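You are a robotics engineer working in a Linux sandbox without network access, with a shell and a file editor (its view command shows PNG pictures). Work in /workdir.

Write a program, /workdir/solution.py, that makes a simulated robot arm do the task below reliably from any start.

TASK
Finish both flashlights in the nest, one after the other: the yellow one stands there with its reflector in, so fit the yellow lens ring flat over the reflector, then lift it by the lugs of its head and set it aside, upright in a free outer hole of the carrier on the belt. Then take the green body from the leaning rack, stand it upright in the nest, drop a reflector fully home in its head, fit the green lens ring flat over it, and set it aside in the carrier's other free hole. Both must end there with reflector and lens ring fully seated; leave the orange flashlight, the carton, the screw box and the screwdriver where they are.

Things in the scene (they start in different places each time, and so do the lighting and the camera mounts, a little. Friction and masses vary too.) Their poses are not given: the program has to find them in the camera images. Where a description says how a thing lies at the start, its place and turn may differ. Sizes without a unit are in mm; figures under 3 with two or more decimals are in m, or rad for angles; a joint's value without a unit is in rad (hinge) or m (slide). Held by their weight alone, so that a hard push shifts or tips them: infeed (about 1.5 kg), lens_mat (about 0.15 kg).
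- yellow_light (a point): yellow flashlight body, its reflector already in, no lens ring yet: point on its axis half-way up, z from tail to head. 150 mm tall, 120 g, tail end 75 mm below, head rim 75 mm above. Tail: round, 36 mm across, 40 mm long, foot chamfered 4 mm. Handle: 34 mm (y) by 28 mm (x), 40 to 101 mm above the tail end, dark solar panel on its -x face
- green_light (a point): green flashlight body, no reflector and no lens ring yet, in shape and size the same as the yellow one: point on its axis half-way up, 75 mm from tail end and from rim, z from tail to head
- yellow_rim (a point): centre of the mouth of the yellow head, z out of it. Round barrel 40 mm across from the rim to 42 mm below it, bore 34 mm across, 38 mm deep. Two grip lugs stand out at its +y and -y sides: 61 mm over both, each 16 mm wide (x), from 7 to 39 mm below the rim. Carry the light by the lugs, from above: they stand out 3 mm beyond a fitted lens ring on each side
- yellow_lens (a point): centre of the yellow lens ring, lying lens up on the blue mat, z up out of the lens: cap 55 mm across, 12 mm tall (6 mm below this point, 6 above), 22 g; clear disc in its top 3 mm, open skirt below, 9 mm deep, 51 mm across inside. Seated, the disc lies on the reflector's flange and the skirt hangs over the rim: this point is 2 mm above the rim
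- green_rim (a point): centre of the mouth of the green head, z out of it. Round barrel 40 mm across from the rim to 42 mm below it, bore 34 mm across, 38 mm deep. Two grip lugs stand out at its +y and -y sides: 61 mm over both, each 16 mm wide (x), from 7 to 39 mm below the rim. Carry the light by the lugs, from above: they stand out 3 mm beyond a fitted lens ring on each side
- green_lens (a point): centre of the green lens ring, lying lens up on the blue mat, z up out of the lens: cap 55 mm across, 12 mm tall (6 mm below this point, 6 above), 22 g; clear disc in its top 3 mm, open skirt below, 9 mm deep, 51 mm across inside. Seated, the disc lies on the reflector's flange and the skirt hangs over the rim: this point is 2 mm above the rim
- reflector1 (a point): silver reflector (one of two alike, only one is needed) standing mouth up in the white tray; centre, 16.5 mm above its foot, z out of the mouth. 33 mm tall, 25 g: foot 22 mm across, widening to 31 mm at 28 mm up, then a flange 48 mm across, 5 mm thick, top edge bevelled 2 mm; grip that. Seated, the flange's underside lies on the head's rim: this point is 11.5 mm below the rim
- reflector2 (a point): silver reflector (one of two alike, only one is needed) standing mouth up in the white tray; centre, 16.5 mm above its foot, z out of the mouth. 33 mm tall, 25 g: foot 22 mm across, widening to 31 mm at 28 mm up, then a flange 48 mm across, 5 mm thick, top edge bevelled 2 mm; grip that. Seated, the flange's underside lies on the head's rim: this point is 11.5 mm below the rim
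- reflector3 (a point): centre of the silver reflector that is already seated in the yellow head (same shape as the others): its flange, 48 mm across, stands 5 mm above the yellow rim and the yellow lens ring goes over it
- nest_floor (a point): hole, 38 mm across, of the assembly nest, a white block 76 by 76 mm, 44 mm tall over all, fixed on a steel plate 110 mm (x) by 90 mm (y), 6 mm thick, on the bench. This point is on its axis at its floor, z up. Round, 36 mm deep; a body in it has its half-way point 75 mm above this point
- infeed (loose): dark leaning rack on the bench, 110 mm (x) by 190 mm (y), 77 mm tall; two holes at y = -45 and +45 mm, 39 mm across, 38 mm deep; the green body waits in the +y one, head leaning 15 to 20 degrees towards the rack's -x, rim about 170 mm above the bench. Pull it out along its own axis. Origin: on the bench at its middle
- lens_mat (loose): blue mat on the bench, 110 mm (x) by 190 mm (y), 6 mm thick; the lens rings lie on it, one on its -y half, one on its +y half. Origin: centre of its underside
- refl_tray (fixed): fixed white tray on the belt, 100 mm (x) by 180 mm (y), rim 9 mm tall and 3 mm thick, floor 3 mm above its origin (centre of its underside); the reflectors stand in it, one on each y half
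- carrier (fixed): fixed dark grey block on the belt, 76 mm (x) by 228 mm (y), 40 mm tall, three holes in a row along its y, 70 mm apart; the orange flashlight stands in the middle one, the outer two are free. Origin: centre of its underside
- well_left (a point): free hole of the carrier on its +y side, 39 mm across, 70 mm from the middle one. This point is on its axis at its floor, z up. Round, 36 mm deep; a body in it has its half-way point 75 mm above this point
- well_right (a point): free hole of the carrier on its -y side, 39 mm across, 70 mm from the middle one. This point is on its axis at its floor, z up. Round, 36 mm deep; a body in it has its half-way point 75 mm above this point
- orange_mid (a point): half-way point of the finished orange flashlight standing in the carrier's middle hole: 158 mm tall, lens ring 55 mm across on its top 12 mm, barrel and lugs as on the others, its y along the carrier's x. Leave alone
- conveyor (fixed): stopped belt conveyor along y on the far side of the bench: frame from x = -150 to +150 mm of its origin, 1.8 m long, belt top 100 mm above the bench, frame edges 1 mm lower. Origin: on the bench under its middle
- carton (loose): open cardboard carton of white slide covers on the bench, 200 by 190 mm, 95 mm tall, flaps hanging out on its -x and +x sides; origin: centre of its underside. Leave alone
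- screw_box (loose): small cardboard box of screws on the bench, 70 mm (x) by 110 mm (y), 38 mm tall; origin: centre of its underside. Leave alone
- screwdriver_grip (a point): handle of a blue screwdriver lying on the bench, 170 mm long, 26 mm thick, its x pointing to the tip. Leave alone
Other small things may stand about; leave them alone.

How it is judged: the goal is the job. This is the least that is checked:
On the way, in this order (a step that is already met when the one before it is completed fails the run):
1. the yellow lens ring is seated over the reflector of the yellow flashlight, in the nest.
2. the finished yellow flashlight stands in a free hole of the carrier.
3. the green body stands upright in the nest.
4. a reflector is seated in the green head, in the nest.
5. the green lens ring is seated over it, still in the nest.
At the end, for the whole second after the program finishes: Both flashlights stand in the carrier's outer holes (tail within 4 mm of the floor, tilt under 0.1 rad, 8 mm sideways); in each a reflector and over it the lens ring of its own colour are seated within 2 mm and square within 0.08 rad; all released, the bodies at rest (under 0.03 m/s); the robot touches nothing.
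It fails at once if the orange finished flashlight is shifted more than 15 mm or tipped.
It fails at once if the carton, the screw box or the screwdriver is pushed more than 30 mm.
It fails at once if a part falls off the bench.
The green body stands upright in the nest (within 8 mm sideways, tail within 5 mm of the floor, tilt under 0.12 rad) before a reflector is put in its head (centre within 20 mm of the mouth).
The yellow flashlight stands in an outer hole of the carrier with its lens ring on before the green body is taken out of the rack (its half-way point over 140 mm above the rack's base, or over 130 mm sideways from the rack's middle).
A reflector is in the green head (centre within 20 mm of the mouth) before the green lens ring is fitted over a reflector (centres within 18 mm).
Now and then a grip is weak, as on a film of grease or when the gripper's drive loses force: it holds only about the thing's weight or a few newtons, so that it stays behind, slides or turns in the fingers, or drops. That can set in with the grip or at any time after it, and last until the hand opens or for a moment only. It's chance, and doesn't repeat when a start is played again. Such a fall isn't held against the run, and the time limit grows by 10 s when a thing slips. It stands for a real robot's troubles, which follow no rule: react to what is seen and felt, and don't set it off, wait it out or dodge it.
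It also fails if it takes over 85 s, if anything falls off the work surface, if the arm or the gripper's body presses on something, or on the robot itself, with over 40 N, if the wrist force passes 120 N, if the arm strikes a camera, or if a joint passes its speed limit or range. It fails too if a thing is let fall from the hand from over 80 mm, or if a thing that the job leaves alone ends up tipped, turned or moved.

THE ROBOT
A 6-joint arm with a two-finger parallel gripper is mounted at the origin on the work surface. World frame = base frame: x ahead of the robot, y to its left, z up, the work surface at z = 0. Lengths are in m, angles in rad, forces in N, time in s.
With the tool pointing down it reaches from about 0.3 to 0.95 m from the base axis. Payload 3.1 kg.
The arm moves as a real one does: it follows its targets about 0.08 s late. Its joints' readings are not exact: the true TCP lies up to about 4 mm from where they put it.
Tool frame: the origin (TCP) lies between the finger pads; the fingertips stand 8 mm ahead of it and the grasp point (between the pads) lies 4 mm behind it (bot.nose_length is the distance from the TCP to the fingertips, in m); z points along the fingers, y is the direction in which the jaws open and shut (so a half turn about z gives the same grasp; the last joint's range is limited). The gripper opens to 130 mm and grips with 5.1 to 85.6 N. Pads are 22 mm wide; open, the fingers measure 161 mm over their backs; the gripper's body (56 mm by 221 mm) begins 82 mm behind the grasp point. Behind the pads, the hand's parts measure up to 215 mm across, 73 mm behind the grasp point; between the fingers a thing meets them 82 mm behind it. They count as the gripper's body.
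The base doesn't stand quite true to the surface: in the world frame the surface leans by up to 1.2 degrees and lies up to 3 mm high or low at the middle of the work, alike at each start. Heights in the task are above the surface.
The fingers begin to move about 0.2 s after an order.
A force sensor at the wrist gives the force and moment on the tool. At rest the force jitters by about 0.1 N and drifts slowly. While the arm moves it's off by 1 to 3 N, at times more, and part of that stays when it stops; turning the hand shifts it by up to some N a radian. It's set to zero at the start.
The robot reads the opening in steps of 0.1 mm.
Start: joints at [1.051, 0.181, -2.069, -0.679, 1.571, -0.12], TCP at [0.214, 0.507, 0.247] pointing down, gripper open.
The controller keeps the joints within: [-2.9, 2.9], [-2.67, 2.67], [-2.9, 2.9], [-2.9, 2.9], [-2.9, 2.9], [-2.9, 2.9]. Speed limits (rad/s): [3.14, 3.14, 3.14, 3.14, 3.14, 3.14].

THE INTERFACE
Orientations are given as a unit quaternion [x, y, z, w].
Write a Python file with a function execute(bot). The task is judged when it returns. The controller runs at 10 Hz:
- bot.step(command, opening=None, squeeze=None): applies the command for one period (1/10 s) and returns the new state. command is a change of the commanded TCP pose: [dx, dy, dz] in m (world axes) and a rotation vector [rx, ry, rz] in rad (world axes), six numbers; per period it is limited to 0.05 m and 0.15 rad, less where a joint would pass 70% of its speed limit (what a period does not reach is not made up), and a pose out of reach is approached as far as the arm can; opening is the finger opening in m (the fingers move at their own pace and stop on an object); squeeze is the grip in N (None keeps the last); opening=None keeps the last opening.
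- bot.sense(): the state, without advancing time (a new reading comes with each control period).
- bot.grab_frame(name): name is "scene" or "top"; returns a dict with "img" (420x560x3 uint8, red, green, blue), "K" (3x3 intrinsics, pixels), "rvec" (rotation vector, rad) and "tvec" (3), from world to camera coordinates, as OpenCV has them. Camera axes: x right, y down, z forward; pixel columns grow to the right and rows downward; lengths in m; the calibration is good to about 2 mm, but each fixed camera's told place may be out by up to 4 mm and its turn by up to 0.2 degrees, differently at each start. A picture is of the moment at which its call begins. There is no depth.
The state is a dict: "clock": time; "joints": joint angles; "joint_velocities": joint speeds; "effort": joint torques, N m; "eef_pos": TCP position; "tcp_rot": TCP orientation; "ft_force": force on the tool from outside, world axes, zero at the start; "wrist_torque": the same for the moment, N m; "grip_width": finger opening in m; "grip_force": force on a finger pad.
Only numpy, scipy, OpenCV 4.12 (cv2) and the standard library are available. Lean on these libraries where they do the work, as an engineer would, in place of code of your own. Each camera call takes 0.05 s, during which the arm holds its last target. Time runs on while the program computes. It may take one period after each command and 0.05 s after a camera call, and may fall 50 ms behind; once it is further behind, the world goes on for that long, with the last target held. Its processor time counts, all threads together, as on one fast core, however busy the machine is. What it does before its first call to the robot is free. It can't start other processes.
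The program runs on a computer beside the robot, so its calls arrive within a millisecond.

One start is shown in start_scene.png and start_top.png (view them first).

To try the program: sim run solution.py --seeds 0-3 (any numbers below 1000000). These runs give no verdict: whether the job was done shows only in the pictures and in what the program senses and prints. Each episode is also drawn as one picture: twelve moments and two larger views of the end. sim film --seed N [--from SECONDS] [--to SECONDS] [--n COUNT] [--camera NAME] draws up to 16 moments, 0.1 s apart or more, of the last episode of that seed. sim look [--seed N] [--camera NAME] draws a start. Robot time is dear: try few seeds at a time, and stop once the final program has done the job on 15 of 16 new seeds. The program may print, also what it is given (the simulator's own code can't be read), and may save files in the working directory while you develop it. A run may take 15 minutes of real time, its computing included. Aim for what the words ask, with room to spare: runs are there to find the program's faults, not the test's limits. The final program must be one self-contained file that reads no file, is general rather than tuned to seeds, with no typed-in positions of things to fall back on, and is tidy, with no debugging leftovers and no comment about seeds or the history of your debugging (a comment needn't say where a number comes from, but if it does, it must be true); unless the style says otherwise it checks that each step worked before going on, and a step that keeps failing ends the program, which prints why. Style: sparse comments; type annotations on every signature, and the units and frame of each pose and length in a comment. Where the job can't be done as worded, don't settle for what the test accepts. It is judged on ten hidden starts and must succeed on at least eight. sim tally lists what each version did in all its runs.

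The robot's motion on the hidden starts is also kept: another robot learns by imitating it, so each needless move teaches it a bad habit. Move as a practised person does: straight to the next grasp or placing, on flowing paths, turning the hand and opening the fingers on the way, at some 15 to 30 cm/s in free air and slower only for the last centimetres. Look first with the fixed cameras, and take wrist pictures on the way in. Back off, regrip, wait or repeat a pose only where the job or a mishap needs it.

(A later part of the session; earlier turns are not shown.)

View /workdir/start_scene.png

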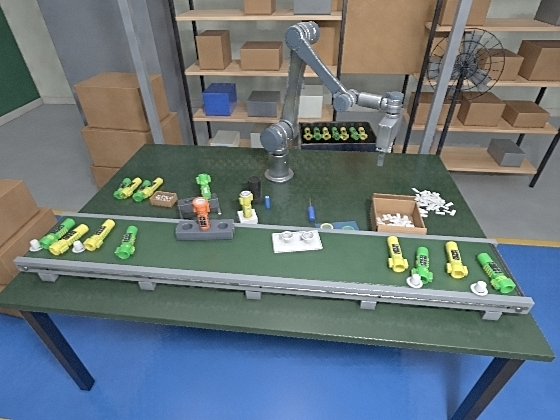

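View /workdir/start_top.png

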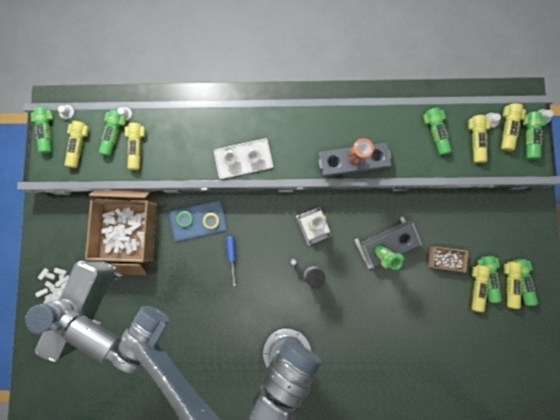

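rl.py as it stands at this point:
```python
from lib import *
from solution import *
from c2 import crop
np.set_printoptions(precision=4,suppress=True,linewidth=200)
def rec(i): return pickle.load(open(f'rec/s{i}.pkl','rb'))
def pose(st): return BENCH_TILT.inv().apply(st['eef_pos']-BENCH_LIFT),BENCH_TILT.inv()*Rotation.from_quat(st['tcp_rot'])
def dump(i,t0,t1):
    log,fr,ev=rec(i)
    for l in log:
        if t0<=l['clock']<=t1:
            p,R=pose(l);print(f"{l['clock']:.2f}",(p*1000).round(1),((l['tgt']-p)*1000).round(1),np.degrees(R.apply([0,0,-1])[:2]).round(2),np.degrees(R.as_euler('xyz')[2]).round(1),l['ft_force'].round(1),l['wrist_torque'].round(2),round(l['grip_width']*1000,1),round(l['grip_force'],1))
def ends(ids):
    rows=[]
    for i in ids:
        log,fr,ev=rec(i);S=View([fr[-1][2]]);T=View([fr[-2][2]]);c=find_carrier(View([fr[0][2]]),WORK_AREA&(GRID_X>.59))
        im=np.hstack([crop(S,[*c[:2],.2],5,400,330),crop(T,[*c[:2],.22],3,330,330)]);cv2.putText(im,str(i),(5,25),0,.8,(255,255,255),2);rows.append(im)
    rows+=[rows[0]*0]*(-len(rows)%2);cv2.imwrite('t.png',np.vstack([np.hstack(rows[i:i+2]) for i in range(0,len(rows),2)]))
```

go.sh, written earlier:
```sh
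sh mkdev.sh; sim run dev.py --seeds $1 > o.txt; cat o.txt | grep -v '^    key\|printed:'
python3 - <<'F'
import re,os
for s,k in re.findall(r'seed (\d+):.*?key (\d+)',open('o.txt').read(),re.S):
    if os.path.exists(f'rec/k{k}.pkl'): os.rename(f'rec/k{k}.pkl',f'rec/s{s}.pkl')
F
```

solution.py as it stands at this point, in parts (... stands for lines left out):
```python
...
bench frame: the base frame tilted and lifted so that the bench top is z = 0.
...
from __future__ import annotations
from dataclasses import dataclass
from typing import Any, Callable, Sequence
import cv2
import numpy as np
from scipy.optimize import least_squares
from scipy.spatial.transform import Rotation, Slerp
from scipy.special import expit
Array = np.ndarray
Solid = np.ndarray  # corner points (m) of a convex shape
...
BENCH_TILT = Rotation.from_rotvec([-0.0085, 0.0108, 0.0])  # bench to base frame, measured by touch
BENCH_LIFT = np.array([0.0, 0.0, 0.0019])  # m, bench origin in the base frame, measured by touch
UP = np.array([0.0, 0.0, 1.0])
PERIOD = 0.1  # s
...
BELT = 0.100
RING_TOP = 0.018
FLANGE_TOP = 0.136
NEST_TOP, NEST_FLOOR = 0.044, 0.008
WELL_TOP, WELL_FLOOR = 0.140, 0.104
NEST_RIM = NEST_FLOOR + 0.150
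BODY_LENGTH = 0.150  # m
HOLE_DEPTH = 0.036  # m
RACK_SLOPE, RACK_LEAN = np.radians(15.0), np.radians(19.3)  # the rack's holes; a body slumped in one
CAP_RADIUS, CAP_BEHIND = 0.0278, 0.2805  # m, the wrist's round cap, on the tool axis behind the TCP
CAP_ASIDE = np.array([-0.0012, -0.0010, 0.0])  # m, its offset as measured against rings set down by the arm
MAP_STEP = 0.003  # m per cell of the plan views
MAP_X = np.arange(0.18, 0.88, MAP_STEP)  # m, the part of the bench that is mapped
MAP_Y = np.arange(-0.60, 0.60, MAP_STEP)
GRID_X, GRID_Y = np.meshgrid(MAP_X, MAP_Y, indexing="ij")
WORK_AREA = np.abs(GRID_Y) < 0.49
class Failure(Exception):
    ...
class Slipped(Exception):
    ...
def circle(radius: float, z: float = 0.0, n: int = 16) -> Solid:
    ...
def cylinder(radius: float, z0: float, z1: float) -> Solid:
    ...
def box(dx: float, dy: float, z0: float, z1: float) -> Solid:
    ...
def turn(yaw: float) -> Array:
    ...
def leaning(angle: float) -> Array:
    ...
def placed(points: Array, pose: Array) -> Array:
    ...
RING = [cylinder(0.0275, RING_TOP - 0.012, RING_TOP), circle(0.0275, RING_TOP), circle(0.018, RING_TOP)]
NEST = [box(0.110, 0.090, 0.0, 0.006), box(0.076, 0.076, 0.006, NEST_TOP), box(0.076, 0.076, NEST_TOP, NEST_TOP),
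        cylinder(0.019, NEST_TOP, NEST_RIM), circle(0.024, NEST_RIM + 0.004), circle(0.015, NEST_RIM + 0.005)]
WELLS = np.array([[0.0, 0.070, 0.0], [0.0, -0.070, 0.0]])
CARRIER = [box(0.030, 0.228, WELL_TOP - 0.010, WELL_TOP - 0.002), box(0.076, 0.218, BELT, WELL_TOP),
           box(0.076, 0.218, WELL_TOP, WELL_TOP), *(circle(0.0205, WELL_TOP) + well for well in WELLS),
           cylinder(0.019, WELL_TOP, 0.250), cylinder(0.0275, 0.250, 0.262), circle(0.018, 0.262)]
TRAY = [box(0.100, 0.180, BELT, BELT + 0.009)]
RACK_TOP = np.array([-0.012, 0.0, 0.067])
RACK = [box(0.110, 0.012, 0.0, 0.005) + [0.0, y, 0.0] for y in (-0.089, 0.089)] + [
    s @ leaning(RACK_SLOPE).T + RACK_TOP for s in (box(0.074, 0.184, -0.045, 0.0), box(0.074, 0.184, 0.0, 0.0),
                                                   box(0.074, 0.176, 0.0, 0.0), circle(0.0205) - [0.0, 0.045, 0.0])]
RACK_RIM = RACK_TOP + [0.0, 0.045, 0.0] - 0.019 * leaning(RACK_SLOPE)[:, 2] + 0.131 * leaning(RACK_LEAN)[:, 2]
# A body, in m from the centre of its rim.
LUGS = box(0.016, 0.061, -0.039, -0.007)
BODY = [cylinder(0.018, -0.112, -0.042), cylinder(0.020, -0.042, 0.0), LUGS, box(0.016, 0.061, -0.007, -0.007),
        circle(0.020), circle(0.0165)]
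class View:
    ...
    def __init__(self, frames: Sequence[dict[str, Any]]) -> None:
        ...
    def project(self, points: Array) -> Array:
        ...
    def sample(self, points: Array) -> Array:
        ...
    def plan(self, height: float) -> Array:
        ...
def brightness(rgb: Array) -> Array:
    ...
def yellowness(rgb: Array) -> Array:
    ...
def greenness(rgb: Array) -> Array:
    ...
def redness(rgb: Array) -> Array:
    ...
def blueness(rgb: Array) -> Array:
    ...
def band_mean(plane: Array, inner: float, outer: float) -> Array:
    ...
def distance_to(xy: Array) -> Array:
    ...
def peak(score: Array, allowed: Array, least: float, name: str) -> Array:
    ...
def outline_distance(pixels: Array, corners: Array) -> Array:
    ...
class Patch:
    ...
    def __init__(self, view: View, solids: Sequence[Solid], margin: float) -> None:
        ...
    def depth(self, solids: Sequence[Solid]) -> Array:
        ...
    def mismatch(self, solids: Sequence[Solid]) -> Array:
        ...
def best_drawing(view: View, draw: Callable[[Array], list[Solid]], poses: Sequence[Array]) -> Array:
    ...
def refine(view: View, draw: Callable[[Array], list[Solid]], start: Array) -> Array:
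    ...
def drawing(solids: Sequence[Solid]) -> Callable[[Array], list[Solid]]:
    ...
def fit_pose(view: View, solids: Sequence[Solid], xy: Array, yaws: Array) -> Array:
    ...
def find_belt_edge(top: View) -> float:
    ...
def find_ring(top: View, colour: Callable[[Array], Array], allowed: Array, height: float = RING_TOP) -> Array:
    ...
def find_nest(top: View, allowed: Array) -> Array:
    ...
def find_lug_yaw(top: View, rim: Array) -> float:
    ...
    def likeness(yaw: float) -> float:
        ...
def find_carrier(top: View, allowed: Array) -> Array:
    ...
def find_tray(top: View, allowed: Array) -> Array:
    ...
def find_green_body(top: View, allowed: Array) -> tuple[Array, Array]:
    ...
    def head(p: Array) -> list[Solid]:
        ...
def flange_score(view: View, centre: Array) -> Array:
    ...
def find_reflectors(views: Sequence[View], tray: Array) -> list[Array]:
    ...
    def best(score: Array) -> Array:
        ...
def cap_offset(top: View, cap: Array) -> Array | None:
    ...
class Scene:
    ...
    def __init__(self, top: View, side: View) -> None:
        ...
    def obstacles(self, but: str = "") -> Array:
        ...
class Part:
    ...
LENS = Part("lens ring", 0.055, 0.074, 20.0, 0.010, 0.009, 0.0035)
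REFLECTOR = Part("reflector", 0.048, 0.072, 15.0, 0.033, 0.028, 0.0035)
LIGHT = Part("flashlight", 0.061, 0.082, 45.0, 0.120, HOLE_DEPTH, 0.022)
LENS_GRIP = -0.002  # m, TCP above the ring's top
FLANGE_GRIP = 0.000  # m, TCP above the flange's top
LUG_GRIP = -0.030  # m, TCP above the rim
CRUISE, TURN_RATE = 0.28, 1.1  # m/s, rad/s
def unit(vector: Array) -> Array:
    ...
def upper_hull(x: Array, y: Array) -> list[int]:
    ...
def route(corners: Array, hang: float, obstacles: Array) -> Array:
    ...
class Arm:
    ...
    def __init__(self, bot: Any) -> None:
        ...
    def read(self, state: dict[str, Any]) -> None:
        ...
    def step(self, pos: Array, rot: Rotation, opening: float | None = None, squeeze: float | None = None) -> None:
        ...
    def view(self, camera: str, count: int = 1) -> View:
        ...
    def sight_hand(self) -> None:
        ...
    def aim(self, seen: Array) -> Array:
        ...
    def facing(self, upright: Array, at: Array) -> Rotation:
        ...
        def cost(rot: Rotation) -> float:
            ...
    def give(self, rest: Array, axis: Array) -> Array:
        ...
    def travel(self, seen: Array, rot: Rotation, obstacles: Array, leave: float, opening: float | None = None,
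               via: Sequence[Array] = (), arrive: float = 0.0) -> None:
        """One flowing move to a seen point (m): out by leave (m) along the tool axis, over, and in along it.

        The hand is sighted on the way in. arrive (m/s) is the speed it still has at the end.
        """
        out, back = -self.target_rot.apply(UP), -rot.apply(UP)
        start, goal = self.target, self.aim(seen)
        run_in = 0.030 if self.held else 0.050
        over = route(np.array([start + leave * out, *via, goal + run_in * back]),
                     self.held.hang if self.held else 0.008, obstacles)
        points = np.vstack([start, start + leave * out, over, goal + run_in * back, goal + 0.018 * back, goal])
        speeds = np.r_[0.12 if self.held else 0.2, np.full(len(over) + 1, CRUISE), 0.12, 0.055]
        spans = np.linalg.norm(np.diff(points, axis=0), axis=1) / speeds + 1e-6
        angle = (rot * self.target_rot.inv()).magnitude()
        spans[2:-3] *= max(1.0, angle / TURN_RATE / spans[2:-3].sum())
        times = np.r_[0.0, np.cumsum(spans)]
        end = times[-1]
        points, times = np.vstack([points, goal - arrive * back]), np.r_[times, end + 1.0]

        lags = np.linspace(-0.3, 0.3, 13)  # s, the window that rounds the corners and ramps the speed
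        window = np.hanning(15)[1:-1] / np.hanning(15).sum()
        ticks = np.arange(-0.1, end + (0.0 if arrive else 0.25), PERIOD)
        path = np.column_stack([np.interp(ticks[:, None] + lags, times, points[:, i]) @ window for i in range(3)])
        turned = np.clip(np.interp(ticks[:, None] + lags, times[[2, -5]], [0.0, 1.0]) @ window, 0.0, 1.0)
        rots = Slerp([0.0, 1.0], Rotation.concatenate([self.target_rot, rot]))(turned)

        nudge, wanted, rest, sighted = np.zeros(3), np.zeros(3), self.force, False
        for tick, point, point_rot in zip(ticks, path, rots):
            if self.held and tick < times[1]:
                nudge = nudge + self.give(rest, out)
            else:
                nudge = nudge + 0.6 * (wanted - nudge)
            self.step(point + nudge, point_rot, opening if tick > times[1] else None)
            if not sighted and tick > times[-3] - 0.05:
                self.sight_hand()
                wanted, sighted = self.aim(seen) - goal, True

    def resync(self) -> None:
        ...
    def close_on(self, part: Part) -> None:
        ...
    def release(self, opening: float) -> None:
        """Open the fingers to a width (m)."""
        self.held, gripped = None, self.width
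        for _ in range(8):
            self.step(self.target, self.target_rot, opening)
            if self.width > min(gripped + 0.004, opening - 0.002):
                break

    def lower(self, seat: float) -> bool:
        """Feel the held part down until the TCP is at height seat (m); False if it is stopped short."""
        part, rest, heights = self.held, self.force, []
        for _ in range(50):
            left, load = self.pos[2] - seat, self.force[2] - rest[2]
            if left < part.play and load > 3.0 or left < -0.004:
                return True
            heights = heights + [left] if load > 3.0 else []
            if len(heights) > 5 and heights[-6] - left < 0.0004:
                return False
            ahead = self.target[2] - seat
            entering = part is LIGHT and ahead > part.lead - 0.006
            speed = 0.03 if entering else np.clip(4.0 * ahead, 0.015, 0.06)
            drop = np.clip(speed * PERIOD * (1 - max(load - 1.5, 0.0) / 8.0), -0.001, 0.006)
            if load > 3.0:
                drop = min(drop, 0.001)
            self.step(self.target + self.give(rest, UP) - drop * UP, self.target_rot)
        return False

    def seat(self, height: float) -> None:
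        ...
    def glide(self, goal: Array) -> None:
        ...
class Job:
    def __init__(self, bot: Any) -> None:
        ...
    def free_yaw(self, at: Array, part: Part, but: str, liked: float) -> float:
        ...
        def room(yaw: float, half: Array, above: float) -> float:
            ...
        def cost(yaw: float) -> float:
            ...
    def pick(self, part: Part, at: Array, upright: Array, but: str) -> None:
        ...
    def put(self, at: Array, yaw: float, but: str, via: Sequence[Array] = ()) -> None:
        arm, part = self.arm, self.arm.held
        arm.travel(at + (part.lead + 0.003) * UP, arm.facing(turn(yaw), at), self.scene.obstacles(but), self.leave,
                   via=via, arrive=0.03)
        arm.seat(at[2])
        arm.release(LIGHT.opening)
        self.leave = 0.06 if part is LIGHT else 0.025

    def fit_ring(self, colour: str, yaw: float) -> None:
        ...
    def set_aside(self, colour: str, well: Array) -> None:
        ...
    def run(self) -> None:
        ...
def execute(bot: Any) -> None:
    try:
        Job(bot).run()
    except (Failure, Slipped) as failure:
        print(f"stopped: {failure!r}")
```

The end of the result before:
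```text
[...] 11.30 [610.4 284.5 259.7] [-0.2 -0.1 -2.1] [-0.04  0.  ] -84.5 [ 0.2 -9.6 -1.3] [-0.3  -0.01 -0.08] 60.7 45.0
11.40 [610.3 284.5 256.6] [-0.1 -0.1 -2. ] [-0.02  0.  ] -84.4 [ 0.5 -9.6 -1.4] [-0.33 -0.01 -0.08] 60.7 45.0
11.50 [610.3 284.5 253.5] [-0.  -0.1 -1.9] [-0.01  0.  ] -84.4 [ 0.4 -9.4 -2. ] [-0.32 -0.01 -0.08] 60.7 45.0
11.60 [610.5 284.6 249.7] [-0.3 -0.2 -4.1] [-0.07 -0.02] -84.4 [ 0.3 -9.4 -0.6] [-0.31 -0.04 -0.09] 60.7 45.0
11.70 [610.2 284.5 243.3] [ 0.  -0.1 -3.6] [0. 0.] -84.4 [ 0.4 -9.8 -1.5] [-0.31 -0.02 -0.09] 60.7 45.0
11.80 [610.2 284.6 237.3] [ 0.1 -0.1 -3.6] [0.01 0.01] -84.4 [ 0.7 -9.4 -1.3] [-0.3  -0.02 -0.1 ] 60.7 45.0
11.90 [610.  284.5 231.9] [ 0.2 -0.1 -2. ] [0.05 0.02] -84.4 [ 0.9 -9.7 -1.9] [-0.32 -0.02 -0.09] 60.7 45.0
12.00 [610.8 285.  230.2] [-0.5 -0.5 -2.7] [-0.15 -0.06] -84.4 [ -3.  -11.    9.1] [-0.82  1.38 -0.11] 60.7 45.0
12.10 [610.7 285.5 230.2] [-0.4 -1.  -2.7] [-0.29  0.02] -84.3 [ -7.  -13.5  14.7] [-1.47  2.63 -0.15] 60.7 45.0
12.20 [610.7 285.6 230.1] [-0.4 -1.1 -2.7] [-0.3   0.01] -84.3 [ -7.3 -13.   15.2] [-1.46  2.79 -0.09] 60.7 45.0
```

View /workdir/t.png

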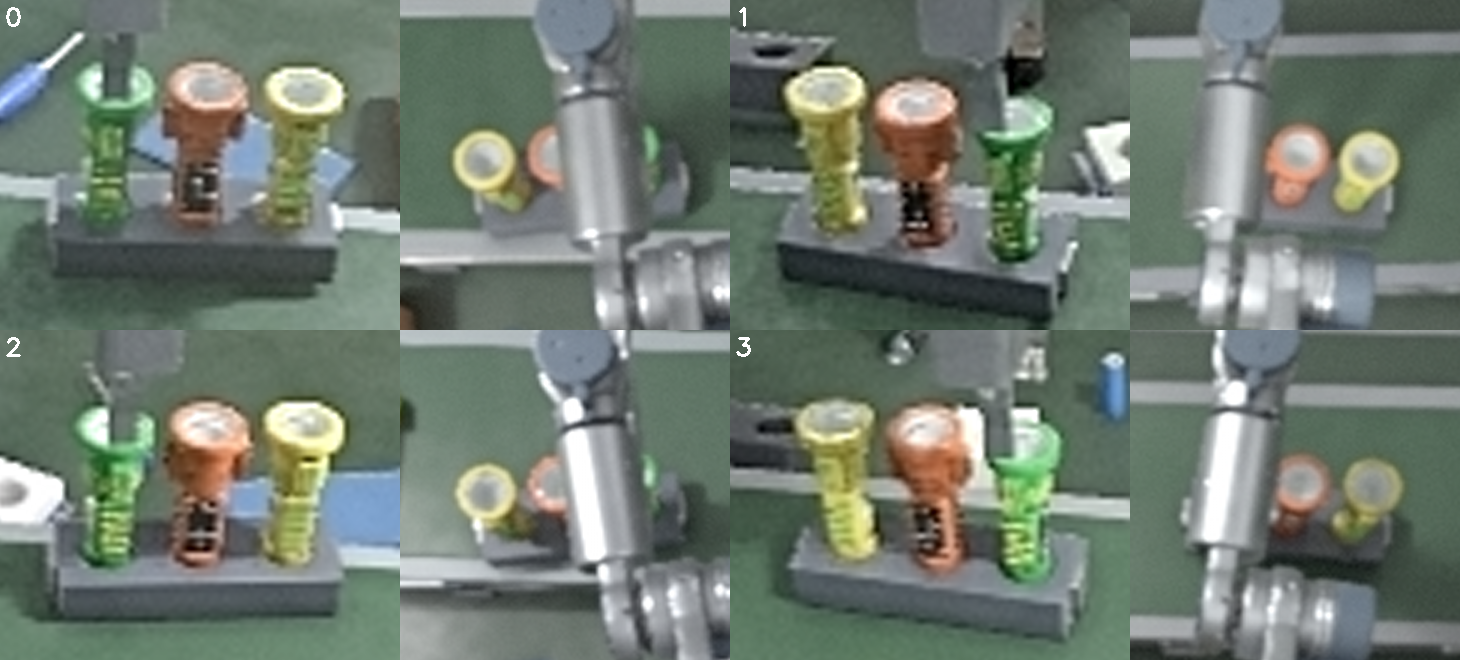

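```bash
cd /workdir; python3 - <<'E'
s=open('solution.py').read()
s=s.replace("RACK_TOP = np.array([-0.012, 0.0, 0.067])","RACK_TOP = np.array([-0.012, 0.0, 0.065])")
s=s.replace("self.leave = 0.06 if part is LIGHT else 0.025","self.leave = 0.075 if part is LIGHT else 0.035")
s=s.replace("lags = np.linspace(-0.3, 0.3, 13)","lags = np.linspace(-0.25, 0.25, 13)")
s=s.replace("""            if left < part.play and load > 3.0 or left < -0.004:
                return True""","""            if left < 0.003 and load > 3.0 or left < -0.004:
                return True""")
s=s.replace("""left < 0.0004:
                return False""","""left < 0.0004:
                return left < part.play""")
s=s.replace("""        self.held, gripped = None, self.width
        for _ in range(8):
            self.step(self.target,""","""        self.held, gripped = None, self.width
        unloaded = np.r_[self.target[:2], max(self.target[2], self.pos[2] - 0.0003)]
        for _ in range(8):
            self.step(unloaded,""")
s=s.replace("""    except (Failure, Slipped) as failure:
""","""    except (Failure, Slipped) as failure:
        for _ in range(10): bot.step(np.zeros(6))
""")
open('solution.py','w').write(s)
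d=open('mkdev.sh').read()
d=d.replace("""    print('end',""","""    g=[(round(l['clock'],1),round(l['grip_force'])) for l in b.log if 0<l['grip_force']<12]
    print('weak',g[:1],g[-1:],len(g))
    print('end',""")
open('mkdev.sh','w').write(d)
E
cat > sm.sh <<'E'
grep -v 'travel\|printed\|key\|drawn' o.txt | awk '/close_on/ && /F=\[[012].0, [012].0, [012].0\]/ && !/EXC/ && /g=(45|20|15) / {next} {print}' | sed 's/peaks (.*limit)//'; grep 'travel.*\(EXC\|[1-9][0-9]\.0[],]\) to' o.txt
E
time sh go.sh 4-13 >/dev/null; sh sm.sh
```

```text
seed 4: ran (39.1 s, 0.4 s of it while the program computed)
  : {'wrist_N': 26.99, 'joint_speed': 0.5}
      5.3 lower     0.6s w=55.1 g=20 F=[1.0, 0.0, 3.0] left -0.2 moved [0.2, 0.5] True
      9.6 lower     1.4s w=61.0 g=45 F=[2.0, 1.0, 6.0] left -0.2 moved [0.3, 0.9] True
     17.2 lower     1.8s w=60.8 g=45 F=[13.0, 3.0, 25.0] left -0.8 moved [-2.4, -1.4] True
     23.9 lower     1.0s w=47.0 g=15 F=[1.0, 0.0, 8.0] left -0.3 moved [0.7, -0.1] True
     30.9 lower     0.6s w=55.0 g=20 F=[1.0, 0.0, 4.0] left 0.1 moved [0.2, 0.3] True
     35.1 lower     1.3s w=60.7 g=45 F=[1.0, 1.0, 6.0] left -0.1 moved [0.4, 0.3] True
    weak [(7.1, 0)] [(32.6, 1)] 2
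    end 37.7
seed 5: ran (21.98 s, 0.48 s of it while the program computed)
  : {'wrist_N': 13.77, 'joint_speed': 0.42}
      7.6 lower     0.6s w=54.9 g=20 F=[1.0, 1.0, 4.0] left -0.4 moved [0.2, -0.4] True
      9.1 close_on  0.5s w=60.7 g=45 F=[0.0, 3.0, 1.0] moved [0.0, 0.2, 0.0] 
     12.7 lower     1.4s w=60.7 g=45 F=[7.0, 1.0, 11.0] left -0.2 moved [-0.2, 0.2] True
     18.5 close_on  0.5s w=60.7 g=46 F=[2.0, 2.0, 1.0] moved [-0.2, 0.2, -0.1] 
    stopped: Slipped()
    weak [(9.4, 1)] [(19.5, 7)] 7
    end 20.5833
seed 6: ran (41.97 s, 0.57 s of it while the program computed)
  : {'wrist_N': 26.07, 'joint_speed': 0.51}
      7.7 lower     0.7s w=54.3 g=20 F=[1.0, 1.0, 10.0] left -0.3 moved [1.3, -0.4] True
     12.4 lower     1.4s w=60.7 g=45 F=[2.0, 1.0, 7.0] left -0.3 moved [0.5, 0.6] True
     20.3 lower     1.3s w=60.8 g=45 F=[7.0, 4.0, 18.0] left 0.8 moved [3.4, 1.0] True
     26.8 lower     1.0s w=47.0 g=15 F=[2.0, 1.0, 10.0] left -0.3 moved [1.1, 0.5] True
     33.7 lower     0.7s w=55.0 g=20 F=[1.0, 0.0, 9.0] left -0.1 moved [0.9, -0.3] True
     37.9 lower     1.4s w=60.7 g=45 F=[2.0, 1.0, 7.0] left -0.2 moved [0.5, 0.7] True
    weak [(17.2, 0)] [(35.6, 1)] 3
    end 40.5667
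seed 7: ran (44.16 s, 0.36 s of it while the program computed)
  : {'wrist_N': 26.78, 'joint_speed': 0.54}
      5.1 lower     0.6s w=55.1 g=20 F=[1.0, 0.0, 4.0] left -0.2 moved [0.3, 0.5] True
      9.2 lower     1.4s w=60.8 g=45 F=[6.0, 2.0, 11.0] left -0.4 moved [-0.2, 0.2] True
     14.3 close_on  0.5s w=61.0 g=44 F=[1.0, 0.0, 0.0] moved [0.0, 0.0, 0.0] 
     17.4 lower     0.8s w=60.7 g=45 F=[9.0, 2.0, 23.0] left 36.5 moved [1.6, -0.7] False
     18.6 lower     0.7s w=60.7 g=45 F=[6.0, 1.0, 16.0] left 37.2 moved [3.4, 0.4] False
     19.7 lower     0.7s w=60.7 g=45 F=[4.0, 1.0, 12.0] left 37.0 moved [2.6, 1.3] False
     20.8 lower     0.7s w=60.7 g=45 F=[5.0, 1.0, 12.0] left 36.5 moved [1.7, 0.0] False
     21.9 lower     0.7s w=60.7 g=45 F=[8.0, 2.0, 22.0] left 36.1 moved [1.9, 0.1] False
     23.0 lower     1.4s w=60.7 g=45 F=[11.0, 6.0, 23.0] left 1.8 moved [-0.6, -3.6] True
     29.8 lower     1.0s w=47.0 g=15 F=[1.0, 0.0, 8.0] left -0.2 moved [0.8, 0.2] True
     36.0 lower     0.6s w=54.5 g=20 F=[1.0, 0.0, 9.0] left 0.0 moved [0.7, 0.7] True
     40.1 lower     1.4s w=60.8 g=45 F=[1.0, 1.0, 5.0] left -0.2 moved [0.4, 0.6] True
    weak [(6.9, 1)] [(37.8, 0)] 4
    end 42.7583
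seed 8: ran (41.19 s, 0.29 s of it while the program computed)
  : {'wrist_N': 15.5, 'joint_speed': 0.49}
      7.9 lower     0.7s w=55.3 g=20 F=[1.0, 1.0, 6.0] left -0.4 moved [0.7, -0.1] True
     12.8 lower     1.4s w=60.8 g=45 F=[5.0, 1.0, 10.0] left -0.4 moved [-0.1, 1.4] True
     20.8 lower     1.3s w=60.8 g=45 F=[2.0, 3.0, 7.0] left 0.5 moved [0.3, 1.0] True
     26.7 lower     1.0s w=47.0 g=15 F=[1.0, 1.0, 7.0] left -0.4 moved [0.9, 0.5] True
     32.8 lower     0.7s w=55.2 g=20 F=[2.0, 1.0, 12.0] left -0.4 moved [1.3, -0.2] True
     37.2 lower     1.3s w=60.7 g=45 F=[5.0, 1.0, 10.0] left -0.3 moved [0.1, 0.8] True
    weak [(9.8, 0)] [(34.7, 0)] 2
    end 39.7917
seed 9: ran (40.83 s, 0.73 s of it while the program computed)
  : {'wrist_N': 22.26, 'joint_speed': 0.37}
      7.0 lower     0.7s w=54.2 g=20 F=[1.0, 2.0, 5.0] left -0.2 moved [0.8, 0.7] True
     12.3 lower     1.3s w=61.0 g=45 F=[2.0, 0.0, 4.0] left -0.5 moved [0.1, 0.6] True
     20.0 lower     1.7s w=60.7 g=45 F=[11.0, 3.0, 21.0] left -0.6 moved [-1.3, -1.6] True
     26.4 lower     0.9s w=47.0 g=15 F=[1.0, 0.0, 5.0] left -0.1 moved [0.3, -0.0] True
     32.3 lower     0.6s w=55.3 g=20 F=[1.0, 0.0, 4.0] left -0.2 moved [0.1, -0.3] True
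     36.7 lower     1.4s w=60.7 g=45 F=[1.0, 0.0, 5.0] left -0.4 moved [0.3, 0.7] True
    weak [(5.2, 1)] [(17.1, 1)] 3
    end 39.4333
seed 10: ran (10.47 s, 0.47 s of it while the program computed)
  : {'wrist_N': 90.4, 'joint_speed': 0.69}
      5.2 lower     1.4s w=54.7 g=39 F=[5.0, 17.0, 15.0] left -1.4 moved [15.7, -9.3] True
      7.5 close_on  0.5s w=39.3 g=57 F=[11.0, 35.0, 7.0] moved [1.0, 2.9, 0.0] 
    stopped: Slipped()
    weak [(3.3, 9)] [(7.0, 5)] 3
    end 9.075
seed 11: ran (42.38 s, 0.58 s of it while the program computed)
  : {'wrist_N': 27.51, 'joint_speed': 0.31}
      8.1 lower     0.6s w=54.1 g=20 F=[2.0, 1.0, 6.0] left -0.4 moved [0.2, -0.5] True
     12.4 lower     1.4s w=60.8 g=45 F=[1.0, 1.0, 6.0] left -0.3 moved [0.3, 0.7] True
     19.7 lower     1.8s w=60.9 g=45 F=[14.0, 4.0, 26.0] left -0.9 moved [-1.3, -1.6] True
     27.5 lower     1.0s w=47.0 g=15 F=[2.0, 1.0, 11.0] left -0.4 moved [1.2, 0.3] True
     34.0 lower     0.7s w=54.1 g=20 F=[2.0, 0.0, 11.0] left -0.5 moved [1.3, -0.2] True
     38.3 lower     1.4s w=60.9 g=45 F=[2.0, 1.0, 8.0] left -0.0 moved [0.4, 0.8] True
    weak [(5.3, 0)] [(35.9, 1)] 4
    end 40.9833
seed 12: ran (41.12 s, 0.32 s of it while the program computed)
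  : {'wrist_N': 29.32, 'joint_speed': 0.37}
      7.2 lower     0.7s w=54.5 g=20 F=[1.0, 1.0, 7.0] left -0.4 moved [0.8, -0.5] True
     11.6 lower     1.4s w=61.2 g=45 F=[6.0, 1.0, 11.0] left -0.1 moved [0.3, 0.2] True
     19.6 lower     1.3s w=60.7 g=45 F=[11.0, 4.0, 22.0] left 0.2 moved [-0.0, 0.2] True
     26.1 lower     1.1s w=47.0 g=15 F=[1.0, 1.0, 4.0] left -2.3 moved [0.1, 0.2] True
     32.8 lower     0.6s w=54.3 g=20 F=[1.0, 0.0, 5.0] left -0.0 moved [0.2, -0.2] True
     37.0 lower     1.4s w=60.7 g=45 F=[11.0, 1.0, 22.0] left 7.1 moved [-0.8, 0.8] True
    weak [(5.1, 1)] [(30.3, 0)] 2
    end 39.7167
seed 13: ran (46.38 s, 0.57 s of it while the program computed)
  : {'wrist_N': 25.82, 'joint_speed': 0.49}
      6.0 lower     0.7s w=55.1 g=20 F=[1.0, 0.0, 8.0] left -0.1 moved [1.4, 0.9] True
     10.9 lower     1.5s w=60.7 g=45 F=[11.0, 4.0, 22.0] left 7.7 moved [-0.1, 2.1] True
     18.9 lower     0.9s w=61.0 g=45 F=[7.0, 2.0, 25.0] left 34.5 moved [1.4, -0.0] False
     20.2 lower     0.8s w=61.0 g=45 F=[5.0, 2.0, 22.0] left 34.7 moved [2.9, -0.8] False
     21.4 lower     0.8s w=61.0 g=45 F=[6.0, 2.0, 24.0] left 34.7 moved [1.8, 0.3] False
     22.6 lower     0.8s w=61.0 g=45 F=[4.0, 1.0, 22.0] left 34.6 moved [1.9, -0.0] False
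     23.8 lower     1.3s w=61.0 g=45 F=[6.0, 2.0, 17.0] left -0.6 moved [-0.3, -1.0] True
     30.1 lower     0.9s w=47.0 g=15 F=[2.0, 0.0, 6.0] left -0.4 moved [0.1, 0.2] True
     37.9 lower     0.6s w=54.3 g=20 F=[1.0, 1.0, 5.0] left 0.2 moved [0.3, 0.2] True
     42.4 lower     1.3s w=60.8 g=45 F=[1.0, 1.0, 6.0] left -0.3 moved [0.5, 0.8] True
    weak [(9.3, 10)] [(34.9, 0)] 3
    end 44.975
10 run
      3.5 travel    1.6s w=54.9 g=27 F=[4.0, 53.0, 43.0] to [442.2, 93.8, 189.5] off [2.5, -0.0] n2 err [7.8, -0.2, 11.8] 

real	5m47.572s
user	0m0.119s
sys	0m0.057s
```

```bash
cd /workdir; python3 - <<'E'
from rl import *
dump(10,2.8,5.8);print();dump(5,18.3,20.2)
log,fr,ev=rec(10);s=Scene(View([f[2] for f in fr[:2]]),View([f[2] for f in fr[2:4]]));print(s.rings,s.nest)
E
sim film --seed 5 --from 18.8 --to 21 --n 8 --camera scene; sim film --seed 10 --from 3.4 --to 6 --n 8 --camera scene
```

```text
2.83 [399.1 242.3  22.9] [-1.1  1.2 -3.2] [-0.03  0.05] 12.6 [ 0.7  0.8 -0.1] [-0.02  0.02  0.  ] 74.0 0.0
2.92 [398.7 242.3  18.9] [-0.8  1.1 -1.8] [-0.05  0.11] 12.7 [ 0.7  0.8 -0.2] [-0.01  0.02  0.01] 74.0 0.0
3.02 [398.2 242.9  16.7] [-0.4  0.6 -0.6] [-0.03  0.07] 12.8 [ 0.6  1.2 -0.1] [-0.01  0.01  0.01] 74.0 0.0
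3.12 [398.  243.3  16.1] [-0.1  0.1  0.1] [-0.03  0.05] 12.8 [ 0.6  0.9 -0. ] [-0.02  0.02  0.01] 74.0 0.0
3.23 [397.9 243.6  16.1] [-0.1 -0.2  0.1] [-0.03  0.02] 12.9 [0.7 0.8 0.4] [-0.01  0.01 -0.  ] 74.0 0.0
3.33 [397.9 243.7  16.1] [ 0.  -0.3  0.1] [-0.03  0.01] 12.9 [0.6 0.9 0.3] [-0.04  0.02  0.  ] 55.5 8.7
3.42 [397.8 243.8  16.1] [ 0.  -0.3  0.1] [-0.03  0.01] 12.9 [0.8 1.  0.4] [-0.03  0.02  0.01] 54.8 20.0
3.52 [397.8 243.8  16.1] [ 0.1 -0.4  0.1] [-0.02  0.  ] 12.9 [0.7 0.9 0.3] [-0.03  0.02  0.  ] 54.8 20.0
3.62 [397.8 243.8  16.1] [ 0.1 -0.4  1.2] [-0.02 -0.  ] 12.9 [0.8 1.1 0.4] [-0.03  0.01  0.01] 54.8 20.0
3.73 [397.4 243.7  17.6] [ 0.5 -0.6  3.8] [0.05 0.02] 12.9 [ 0.9  1.  -0.1] [-0.    0.02  0.01] 54.8 20.0
3.83 [396.8 243.4  23.6] [ 1.8 -3.2  7.3] [ 0.16 -0.06] 12.9 [ 1.   1.6 -0.3] [ 0.01 -0.    0.01] 54.8 20.0
3.92 [397.2 240.8  35.1] [ 3.3 -8.8 10.5] [ 0.2  -0.26] 12.8 [ 0.4  1.2 -0. ] [-0.03  0.02  0.01] 54.8 20.0
4.03 [400.  231.   51.2] [  3.9 -12.9  12.9] [ 0.16 -0.3 ] 12.2 [ 0.4  1.1 -0.9] [ 0.01 -0.   -0.  ] 54.8 20.0
4.12 [403.4 216.5  70.4] [  4.6 -15.8  14.1] [ 0.16 -0.36] 11.4 [ 0.6  6.4 -1.2] [0.45 0.04 0.01] 54.8 20.0
4.22 [407.2 200.4  91.3] [  5.2 -18.2  13.9] [ 0.07 -0.55] 10.5 [-1.5 17.8  8.4] [1.01 0.03 0.25] 54.8 20.0
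4.33 [411.2 179.9 111.1] [  5.5 -16.   14.8] [ 0.16 -0.23] 9.1 [-0.2  1.2 -0.6] [-0.02  0.07  0.01] 54.8 20.0
4.42 [416.  159.1 131.3] [  5.  -13.5  15.3] [0.17 0.  ] 7.7 [ 1.2 -1.5 -0.5] [-0.25 -0.06  0.01] 54.8 20.0
4.53 [417.4 147.1 150.4] [  7.9 -19.6  16.5] [ 0.62 -0.95] 6.8 [ -2.   24.3 -14.6] [4.84 0.38 0.14] 54.6 37.2
4.62 [414.3 139.2 164.2] [ 14.9 -28.   19.9] [ 1.84 -2.39] 6.2 [  0.8  54.2 -42.9] [12.7   0.25  0.19] 54.3 67.7
4.72 [428.6 116.1 187. ] [  3.3 -16.2   6. ] [-0.21 -0.65] 4.9 [5.  2.2 6.2] [ 0.13 -0.35  0.02] 54.7 20.7
4.83 [431.4 100.9 192.9] [ 1.8 -6.5  0.4] [-0.2  -0.03] 3.9 [1.6 0.2 3.9] [-0.18 -0.01  0.02] 54.8 21.8
4.97 [432.9  95.4 192. ] [ 1.1 -1.7 -3.8] [-0.1  -0.02] 3.3 [0.2 1.5 6.4] [-0.2   0.04 -0.  ] 54.8 21.1
5.08 [437.7  94.5 190.7] [-3.4 -0.6 -8.2] [-0.76  0.01] 3.1 [ 0.6  0.3 20.5] [-0.76 -0.02 -0.02] 54.8 23.3
5.17 [442.2  93.8 189.5] [ -7.8   0.2 -11.8] [-1.55  0.13] 3.1 [ 0.  -1.6 31.2] [-1.65 -0.2  -0.  ] 54.9 26.7
5.28 [446.5  93.4 188. ] [-12.1   0.6 -15.7] [-2.15  0.19] 3.1 [ 4.6 -5.1 31. ] [-1.99 -0.77  0.01] 54.9 23.0
5.38 [440.8  90.1 177.7] [-5.9  3.4 -8.7] [-1.15  0.69] 2.9 [  4.4 -16.4  18.4] [-4.29 -0.82 -0.05] 55.2 20.7
5.47 [440.8  87.9 174. ] [-5.5  4.2 -7. ] [-1.02  0.84] 2.8 [  4.5 -19.1  16.3] [-4.88 -0.81 -0.06] 55.2 20.5
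5.58 [440.9  86.2 171.6] [-5.1  4.5 -6.2] [-0.94  0.83] 2.4 [  3.9 -17.3  16.5] [-4.41 -0.65 -0.07] 55.1 19.5
5.67 [441.6  85.1 170.4] [-5.4  4.1 -6.5] [-1.01  0.79] 2.4 [  3.3 -14.3  18.5] [-3.71 -0.54 -0.07] 55.1 19.4
5.78 [442.   84.1 169. ] [-5.5  3.7 -6.6] [-1.02  0.74] 2.5 [  3.9 -12.8  17.9] [-3.35 -0.59 -0.06] 55.0 20.0

18.38 [365.  350.5 144.4] [ 0.4 -0.6 -1.6] [-18.91  -0.65] 7.1 [ 0.7 -0.6  0.3] [-0.03  0.37 -0.03] 82.0 0.0
18.48 [366.1 349.7 142.5] [-0.5  0.2 -0.5] [-18.92  -0.58] 7.0 [ 1.4 -1.2  0.2] [-0.06  0.34 -0.03] 82.0 0.0
18.58 [366.1 349.8 142. ] [-0.4  0.1  0.1] [-18.93  -0.59] 7.0 [ 0.8 -0.6  0.4] [-0.03  0.36 -0.03] 82.0 0.0
18.68 [366.1 349.8 142. ] [-0.4  0.1  0.1] [-18.93  -0.6 ] 7.1 [ 0.5 -0.5  0.4] [-0.03  0.36 -0.02] 82.0 0.0
18.78 [366.1 349.9 142. ] [-0.4  0.   0.1] [-18.92  -0.61] 7.1 [-0.6  0.9  0.7] [0.15 0.5  0.03] 63.4 0.1
18.88 [366.1 349.8 142. ] [-0.6  0.3 -0. ] [-18.95  -0.58] 7.1 [ 0.8 -0.9  0.6] [-0.11  0.34 -0.03] 61.0 45.0
18.98 [365.9 350.  142. ] [-0.4  0.1  0. ] [-18.94  -0.6 ] 7.1 [0.4 0.3 0.5] [0.24 0.38 0.06] 60.7 46.1
19.08 [365.5 350.3 141.9] [-0.4 -0.2  1.2] [-18.94  -0.6 ] 7.3 [ 0.6 -0.8 -0. ] [-0.09  0.37 -0.03] 60.9 7.8
19.18 [364.6 350.1 143.2] [-0.8 -0.1  3.6] [-18.87  -0.56] 7.2 [ 0.7  0.3 -0.7] [0.04 0.39 0.02] 60.9 7.5
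19.28 [362.2 349.8 147.9] [-1.   0.2  6.5] [-18.79  -0.52] 7.2 [ 1.4  0.4 -1. ] [0.16 0.35 0.04] 60.9 7.5
19.38 [358.6 349.3 156.2] [-1.   0.6  8.5] [-18.76  -0.49] 7.3 [ 1.  -0.3 -0.5] [0.11 0.39 0.01] 60.9 7.5
19.48 [355. 349. 167.] [-1.2  0.7  9.4] [-18.79  -0.47] 7.3 [ 1.2 -0.  -0.5] [-0.02  0.35 -0.02] 60.7 7.5
19.58 [351.3 348.9 179.5] [-0.6  0.2 10.8] [-18.79  -0.49] 7.4 [ 0.7 -0.5 -0.2] [-0.03  0.34 -0.04] 23.9 0.0
19.68 [349.  350.2 189.7] [ 1.7 -1.1  0.6] [-18.99  -0.75] 7.5 [-0.   0.2  2.2] [-0.02  0.36 -0.01] 2.9 0.0
19.78 [349.1 349.2 189.4] [ 1.5 -0.1  0.9] [-18.85  -0.58] 7.5 [ 1.1 -0.5  0. ] [-0.04  0.35 -0.04] 0.4 0.0
19.88 [349.4 349.5 189.6] [ 1.2 -0.4  0.7] [-18.86  -0.6 ] 7.5 [ 0.9 -0.5  0.3] [-0.04  0.36 -0.03] 0.4 0.0
19.98 [349.6 349.7 189.8] [ 1.  -0.6  0.5] [-18.88  -0.61] 7.4 [ 0.7 -0.6  0.4] [-0.04  0.36 -0.01] 0.4 0.0
20.08 [349.9 349.6 190. ] [ 0.7 -0.5  0.3] [-18.9   -0.62] 7.4 [ 0.7 -0.8  0.3] [-0.03  0.35 -0.01] 0.4 0.0
20.18 [350.2 349.5 190. ] [ 0.5 -0.4  0.3] [-18.9   -0.62] 7.4 [ 0.7 -0.5  0.3] [-0.03  0.35 -0.02] 0.4 0.0
{'yellow': array([0.4013, 0.2444]), 'green': array([0.4218, 0.3381])} [0.437  0.0941]
picture: /workdir/pics/part_0_5.png
picture: /workdir/pics/part_1_10.png
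```

```bash
cd /workdir; cat > tq.py <<'E'
from rl import *
np.set_printoptions(precision=1)
A=[];Bv=[];ev_all=[]
for i in range(14):
    log,fr,ev=rec(i)
    for name,a,b in ev:
        if name!='lower' or i==10: continue
        F=np.array([l['ft_force'] for l in log[a-1:b+2]]);T=np.array([l['wrist_torque'] for l in log[a-1:b+2]]);F=F-F[:2].mean(0);T=T-T[:2].mean(0)
        z=np.array([pose(l)[0][2] for l in log[a-1:b+2]]);w=log[a]['grip_width'];k=F[:,2]>4
        if w>.06: A+=list(np.r_[-F[k,0],F[k,1]]);Bv+=list(np.r_[T[k,1],T[k,0]])
        ev_all.append((i,log[a]['clock'],w,F,T,z,pose(log[a])[0],pose(log[b-1])[0]))
print(np.linalg.lstsq(np.array(A)[:,None],np.array(Bv),rcond=None)[0]*1000)
for i,t,w,F,T,z,p0,p1 in ev_all:
    k=(F[:,2]>4)&(z>z[0]-.02)
    if w>.06 and k.any():
        out=[]
        for L in(.30,.32,.34):
            f=F[k].sum(0);q=T[k].sum(0);out.append(np.array([(-q[1]-L*f[0])/f[2],(q[0]-L*f[1])/f[2]])*1000)
        print(i,round(t,1),k.sum(),'F',f/k.sum(),'r',*out,'from',p0[:2]*1000,'to',p1*1000)
E
python3 tq.py; python3 -c "
from rl import *
dump(7,17.2,18.7);dump(7,14.6,15.6)"
```

```text
[320.9]
0 18.9 1 F [-8.6  0.7 17.4] r [ 5.2 13.6] [15.  12.8] [24.9 12. ] from [464.  -99.9] to [463.6 -99.6 130.7]
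2 17.9 7 F [-4.5 -2.1 10.3] r [ 2.4 -4.7] [11.2 -0.7] [19.9  3.3] from [447.7  94.6] to [444.6  91.7 129.5]
3 18.4 3 F [-11.2   3.3  19.7] r [ 4.5 -8.8] [ 15.8 -12.2] [ 27.2 -15.5] from [ 409.4 -123.9] to [ 407.2 -123.2  130.1]
4 17.4 4 F [-5.4 -1.9 12.2] r [ 1.1 -2.5] [9.9 0.7] [18.7  3.9] from [471.4  24.7] to [469.5  24.  127.2]
5 12.8 1 F [-1.9  0.5  4.2] r [39.9 28. ] [49.2 25.6] [58.4 23.2] from [ 611.7 -337.7] to [ 611.9 -337.5  223.8]
6 20.4 1 F [-1.4  1.1 12.8] r [-14.7   2.8] [-12.6   1.2] [-10.5  -0.5] from [482.5 -41.2] to [486.3 -40.5 128.8]
7 17.5 7 F [-0.1 -0.3 11.9] r [11.7  3.7] [11.9  4.2] [12.2  4.7] from [470.2  86.9] to [472.1  86.5 164.5]
7 18.7 7 F [ 0.3 -0.2 10.2] r [9.8 5. ] [9.2 5.3] [8.5 5.6] from [473.6  87. ] to [477.9  87.6 165.2]
7 19.8 7 F [0.1 0.2 9.4] r [ 9.  -3.8] [ 8.8 -4.2] [ 8.6 -4.5] from [472.5  91.4] to [475.   91.9 165. ]
7 20.9 7 F [-0.4 -0.4  9.6] r [ 6.5 12.5] [ 7.3 13.5] [ 8.1 14.4] from [468.5  90.8] to [470.1  90.7 164.5]
7 22.0 7 F [-0.6 -0.6 10.5] r [ 2.8 14.6] [ 4.  15.8] [ 5.1 17.1] from [466.4  88.5] to [468.3  87.3 164.1]
7 23.1 3 F [-6.1 -4.5 15. ] r [-7.5 13.2] [ 0.6 19.2] [ 8.7 25.2] from [467.4  85.5] to [467.8  80.2 129.8]
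9 20.1 4 F [-5.2 -1.1 12.6] r [-2.8  5.4] [5.5 7.1] [13.8  8.9] from [ 484.4 -118.7] to [ 483.5 -120.6  127.4]
11 19.8 3 F [-8.7 -3.4 18.7] r [-0.7 -3.4] [8.5 0.2] [17.8  3.9] from [438.2  83.7] to [437.3  82.  127.1]
13 19.0 7 F [-0.8  0.6 13.1] r [ 15.6 -11.9] [ 16.9 -12.8] [ 18.1 -13.7] from [417.  -79.4] to [419.2 -78.8 162.5]
13 20.3 7 F [ 1.  -0.1 13.1] r [-10.6  -3.7] [-12.1  -3.6] [-13.6  -3.4] from [420.6 -79.3] to [424.6 -79.6 162.7]
13 21.5 7 F [-0.2 -0.1 12.9] r [-6.5  4.2] [-6.2  4.3] [-6.   4.4] from [420.5 -75. ] to [421.5 -75.  162.7]
13 22.7 7 F [ 0.1 -0.5 12. ] r [ 0.1 13.5] [-0.  14.3] [-0.2 15. ] from [416.3 -74.7] to [417.6 -75.4 162.6]
13 23.9 1 F [-2.9 -0.8  4.5] r [-33.8  15.2] [-20.8  18.6] [-7.8 22. ] from [413.6 -78.3] to [413.4 -79.8 127.4]
17.21 [468.9  88.4 186.2] [ 1.3 -1.1 -5.7] [-0.1  -0.12] -80.8 [-1.3 -2.3  1. ] [-0.06 -0.02 -0.04] 60.7 45.0
17.31 [469.6  88.7 178.6] [ 0.8 -1.4 -4.2] [ 0.01 -0.12] -81.2 [-2.1 -2.2 -0.6] [-0.04  0.06 -0.04] 60.7 45.0
17.41 [470.   88.2 172.7] [ 0.5 -1.  -3.2] [ 0.02 -0.12] -81.3 [-2.5 -2.4 -0.9] [-0.04  0.06 -0.03] 60.7 45.0
17.51 [470.2  86.9 168.3] [ 0.2  0.3 -1.8] [0.03 0.01] -81.4 [-2.3 -2.4 -1.7] [-0.04  0.03 -0.05] 60.7 45.0
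17.61 [470.4  86.4 165.3] [-0.   0.8 -1.9] [-0.02  0.15] -81.4 [-2.4 -2.2 -0.5] [-0.06  0.06 -0.04] 60.7 45.0
17.71 [471.8  86.2 164.1] [-1.4  1.1 -3.7] [-0.34  0.2 ] -81.1 [-11.1  -4.6  22.2] [-0.53  2.68 -0.03] 60.7 45.0
17.81 [473.5  86.5 164.5] [-4.3  0.4 -3.1] [-0.71  0.11] -81.3 [-0.6 -2.6 10.2] [ 0.02 -0.72 -0.05] 60.7 45.0
17.91 [473.4  86.6 164.6] [-4.   0.3 -2.6] [-0.72  0.09] -81.5 [-1.  -1.8 10.7] [ 0.01 -0.63 -0.07] 60.7 45.0
18.01 [473.   86.6 164.6] [-3.5  0.3 -1.8] [-0.65  0.09] -81.5 [-1.1 -2.2  9.7] [ 0.   -0.47 -0.06] 60.7 45.0
18.11 [472.3  86.5 164.6] [-2.8  0.4 -1.2] [-0.54  0.1 ] -81.5 [-1.2 -2.4  8.1] [-0.02 -0.48 -0.06] 60.7 45.0
18.21 [472.1  86.5 164.5] [-2.5  0.4 -1.4] [-0.5   0.11] -81.4 [-1.7 -2.5  8.1] [-0.02 -0.35 -0.06] 60.7 45.0
18.31 [471.3  86.4 164.4] [-1.7  0.5  0.6] [-0.36  0.13] -81.4 [-1.2 -2.6  5. ] [-0.01 -0.39 -0.08] 60.7 45.0
18.41 [469.   86.2 164.3] [0.5 0.7 2.7] [0.01 0.16] -81.4 [-2.1 -2.5  0.8] [-0.11 -0.03 -0.05] 60.7 45.0
18.51 [468.9  86.6 164.8] [3.1 0.4 2.2] [0.2  0.09] -81.4 [-2.5 -2.1 -1.4] [-0.02  0.07 -0.04] 60.7 45.0
18.61 [472.1  86.9 166.7] [2.3 0.4 0.3] [-0.02  0.05] -81.4 [-2.  -2.5 -0.7] [-0.04  0.03 -0.05] 60.7 45.0
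14.66 [ 361.  -253.7  142.2] [ 0.  -0.2 -0.1] [-18.71   3.08] -9.8 [-0.9 -2.   0.7] [ 0.01  0.33 -0.04] 61.0 44.5
14.76 [ 361.  -253.7  142.2] [-0.  -0.2 -0. ] [-18.72   3.08] -9.8 [-0.8 -2.1  1. ] [ 0.03  0.35 -0.04] 61.0 44.5
14.86 [ 361.  -253.7  142.2] [-0.4 -0.2  1. ] [-18.72   3.08] -9.8 [-0.4 -2.2 -0.1] [ 0.08  0.37 -0.01] 61.0 44.5
14.96 [ 360.2 -252.7  143.5] [-0.9 -0.9  3.4] [-18.64   2.95] -9.7 [ 0.4 -2.6 -0.9] [ 0.01  0.25 -0.05] 61.0 44.5
15.06 [ 358.  -251.8  148.4] [-1.3 -1.4  6.1] [-18.59   2.91] -9.7 [ 1.5 -3.6 -0.7] [-0.42 -0.06 -0.16] 61.0 44.4
15.16 [ 355.1 -251.4  157. ] [-1.9 -1.4  7.9] [-18.61   2.92] -9.7 [ 1.4 -3.2 -0.8] [-0.41 -0.07 -0.16] 61.0 44.4
15.26 [ 351.6 -251.   167.7] [-2.  -1.2  8.9] [-18.6    2.95] -9.7 [ 1.1 -3.8 -0.8] [-0.52  0.03 -0.2 ] 61.0 44.4
15.36 [ 347.8 -249.7  179.5] [-1.1 -1.6 11.1] [-18.51   2.86] -9.8 [-0.9 -1.9 -1.2] [ 0.08  0.55 -0.05] 61.0 44.5
15.46 [ 345.4 -247.4  194. ] [ 0.4  0.6 13.2] [-18.43   2.85] -10.2 [-0.9 -2.  -1.2] [ 0.02  0.53 -0.06] 61.0 44.5
15.56 [ 345.7 -241.3  211.1] [ 3.1  5.1 14.6] [-18.07   3.07] -11.6 [-2.2 -3.2 -1.5] [-0.05  0.51 -0.08] 60.7 45.0
```

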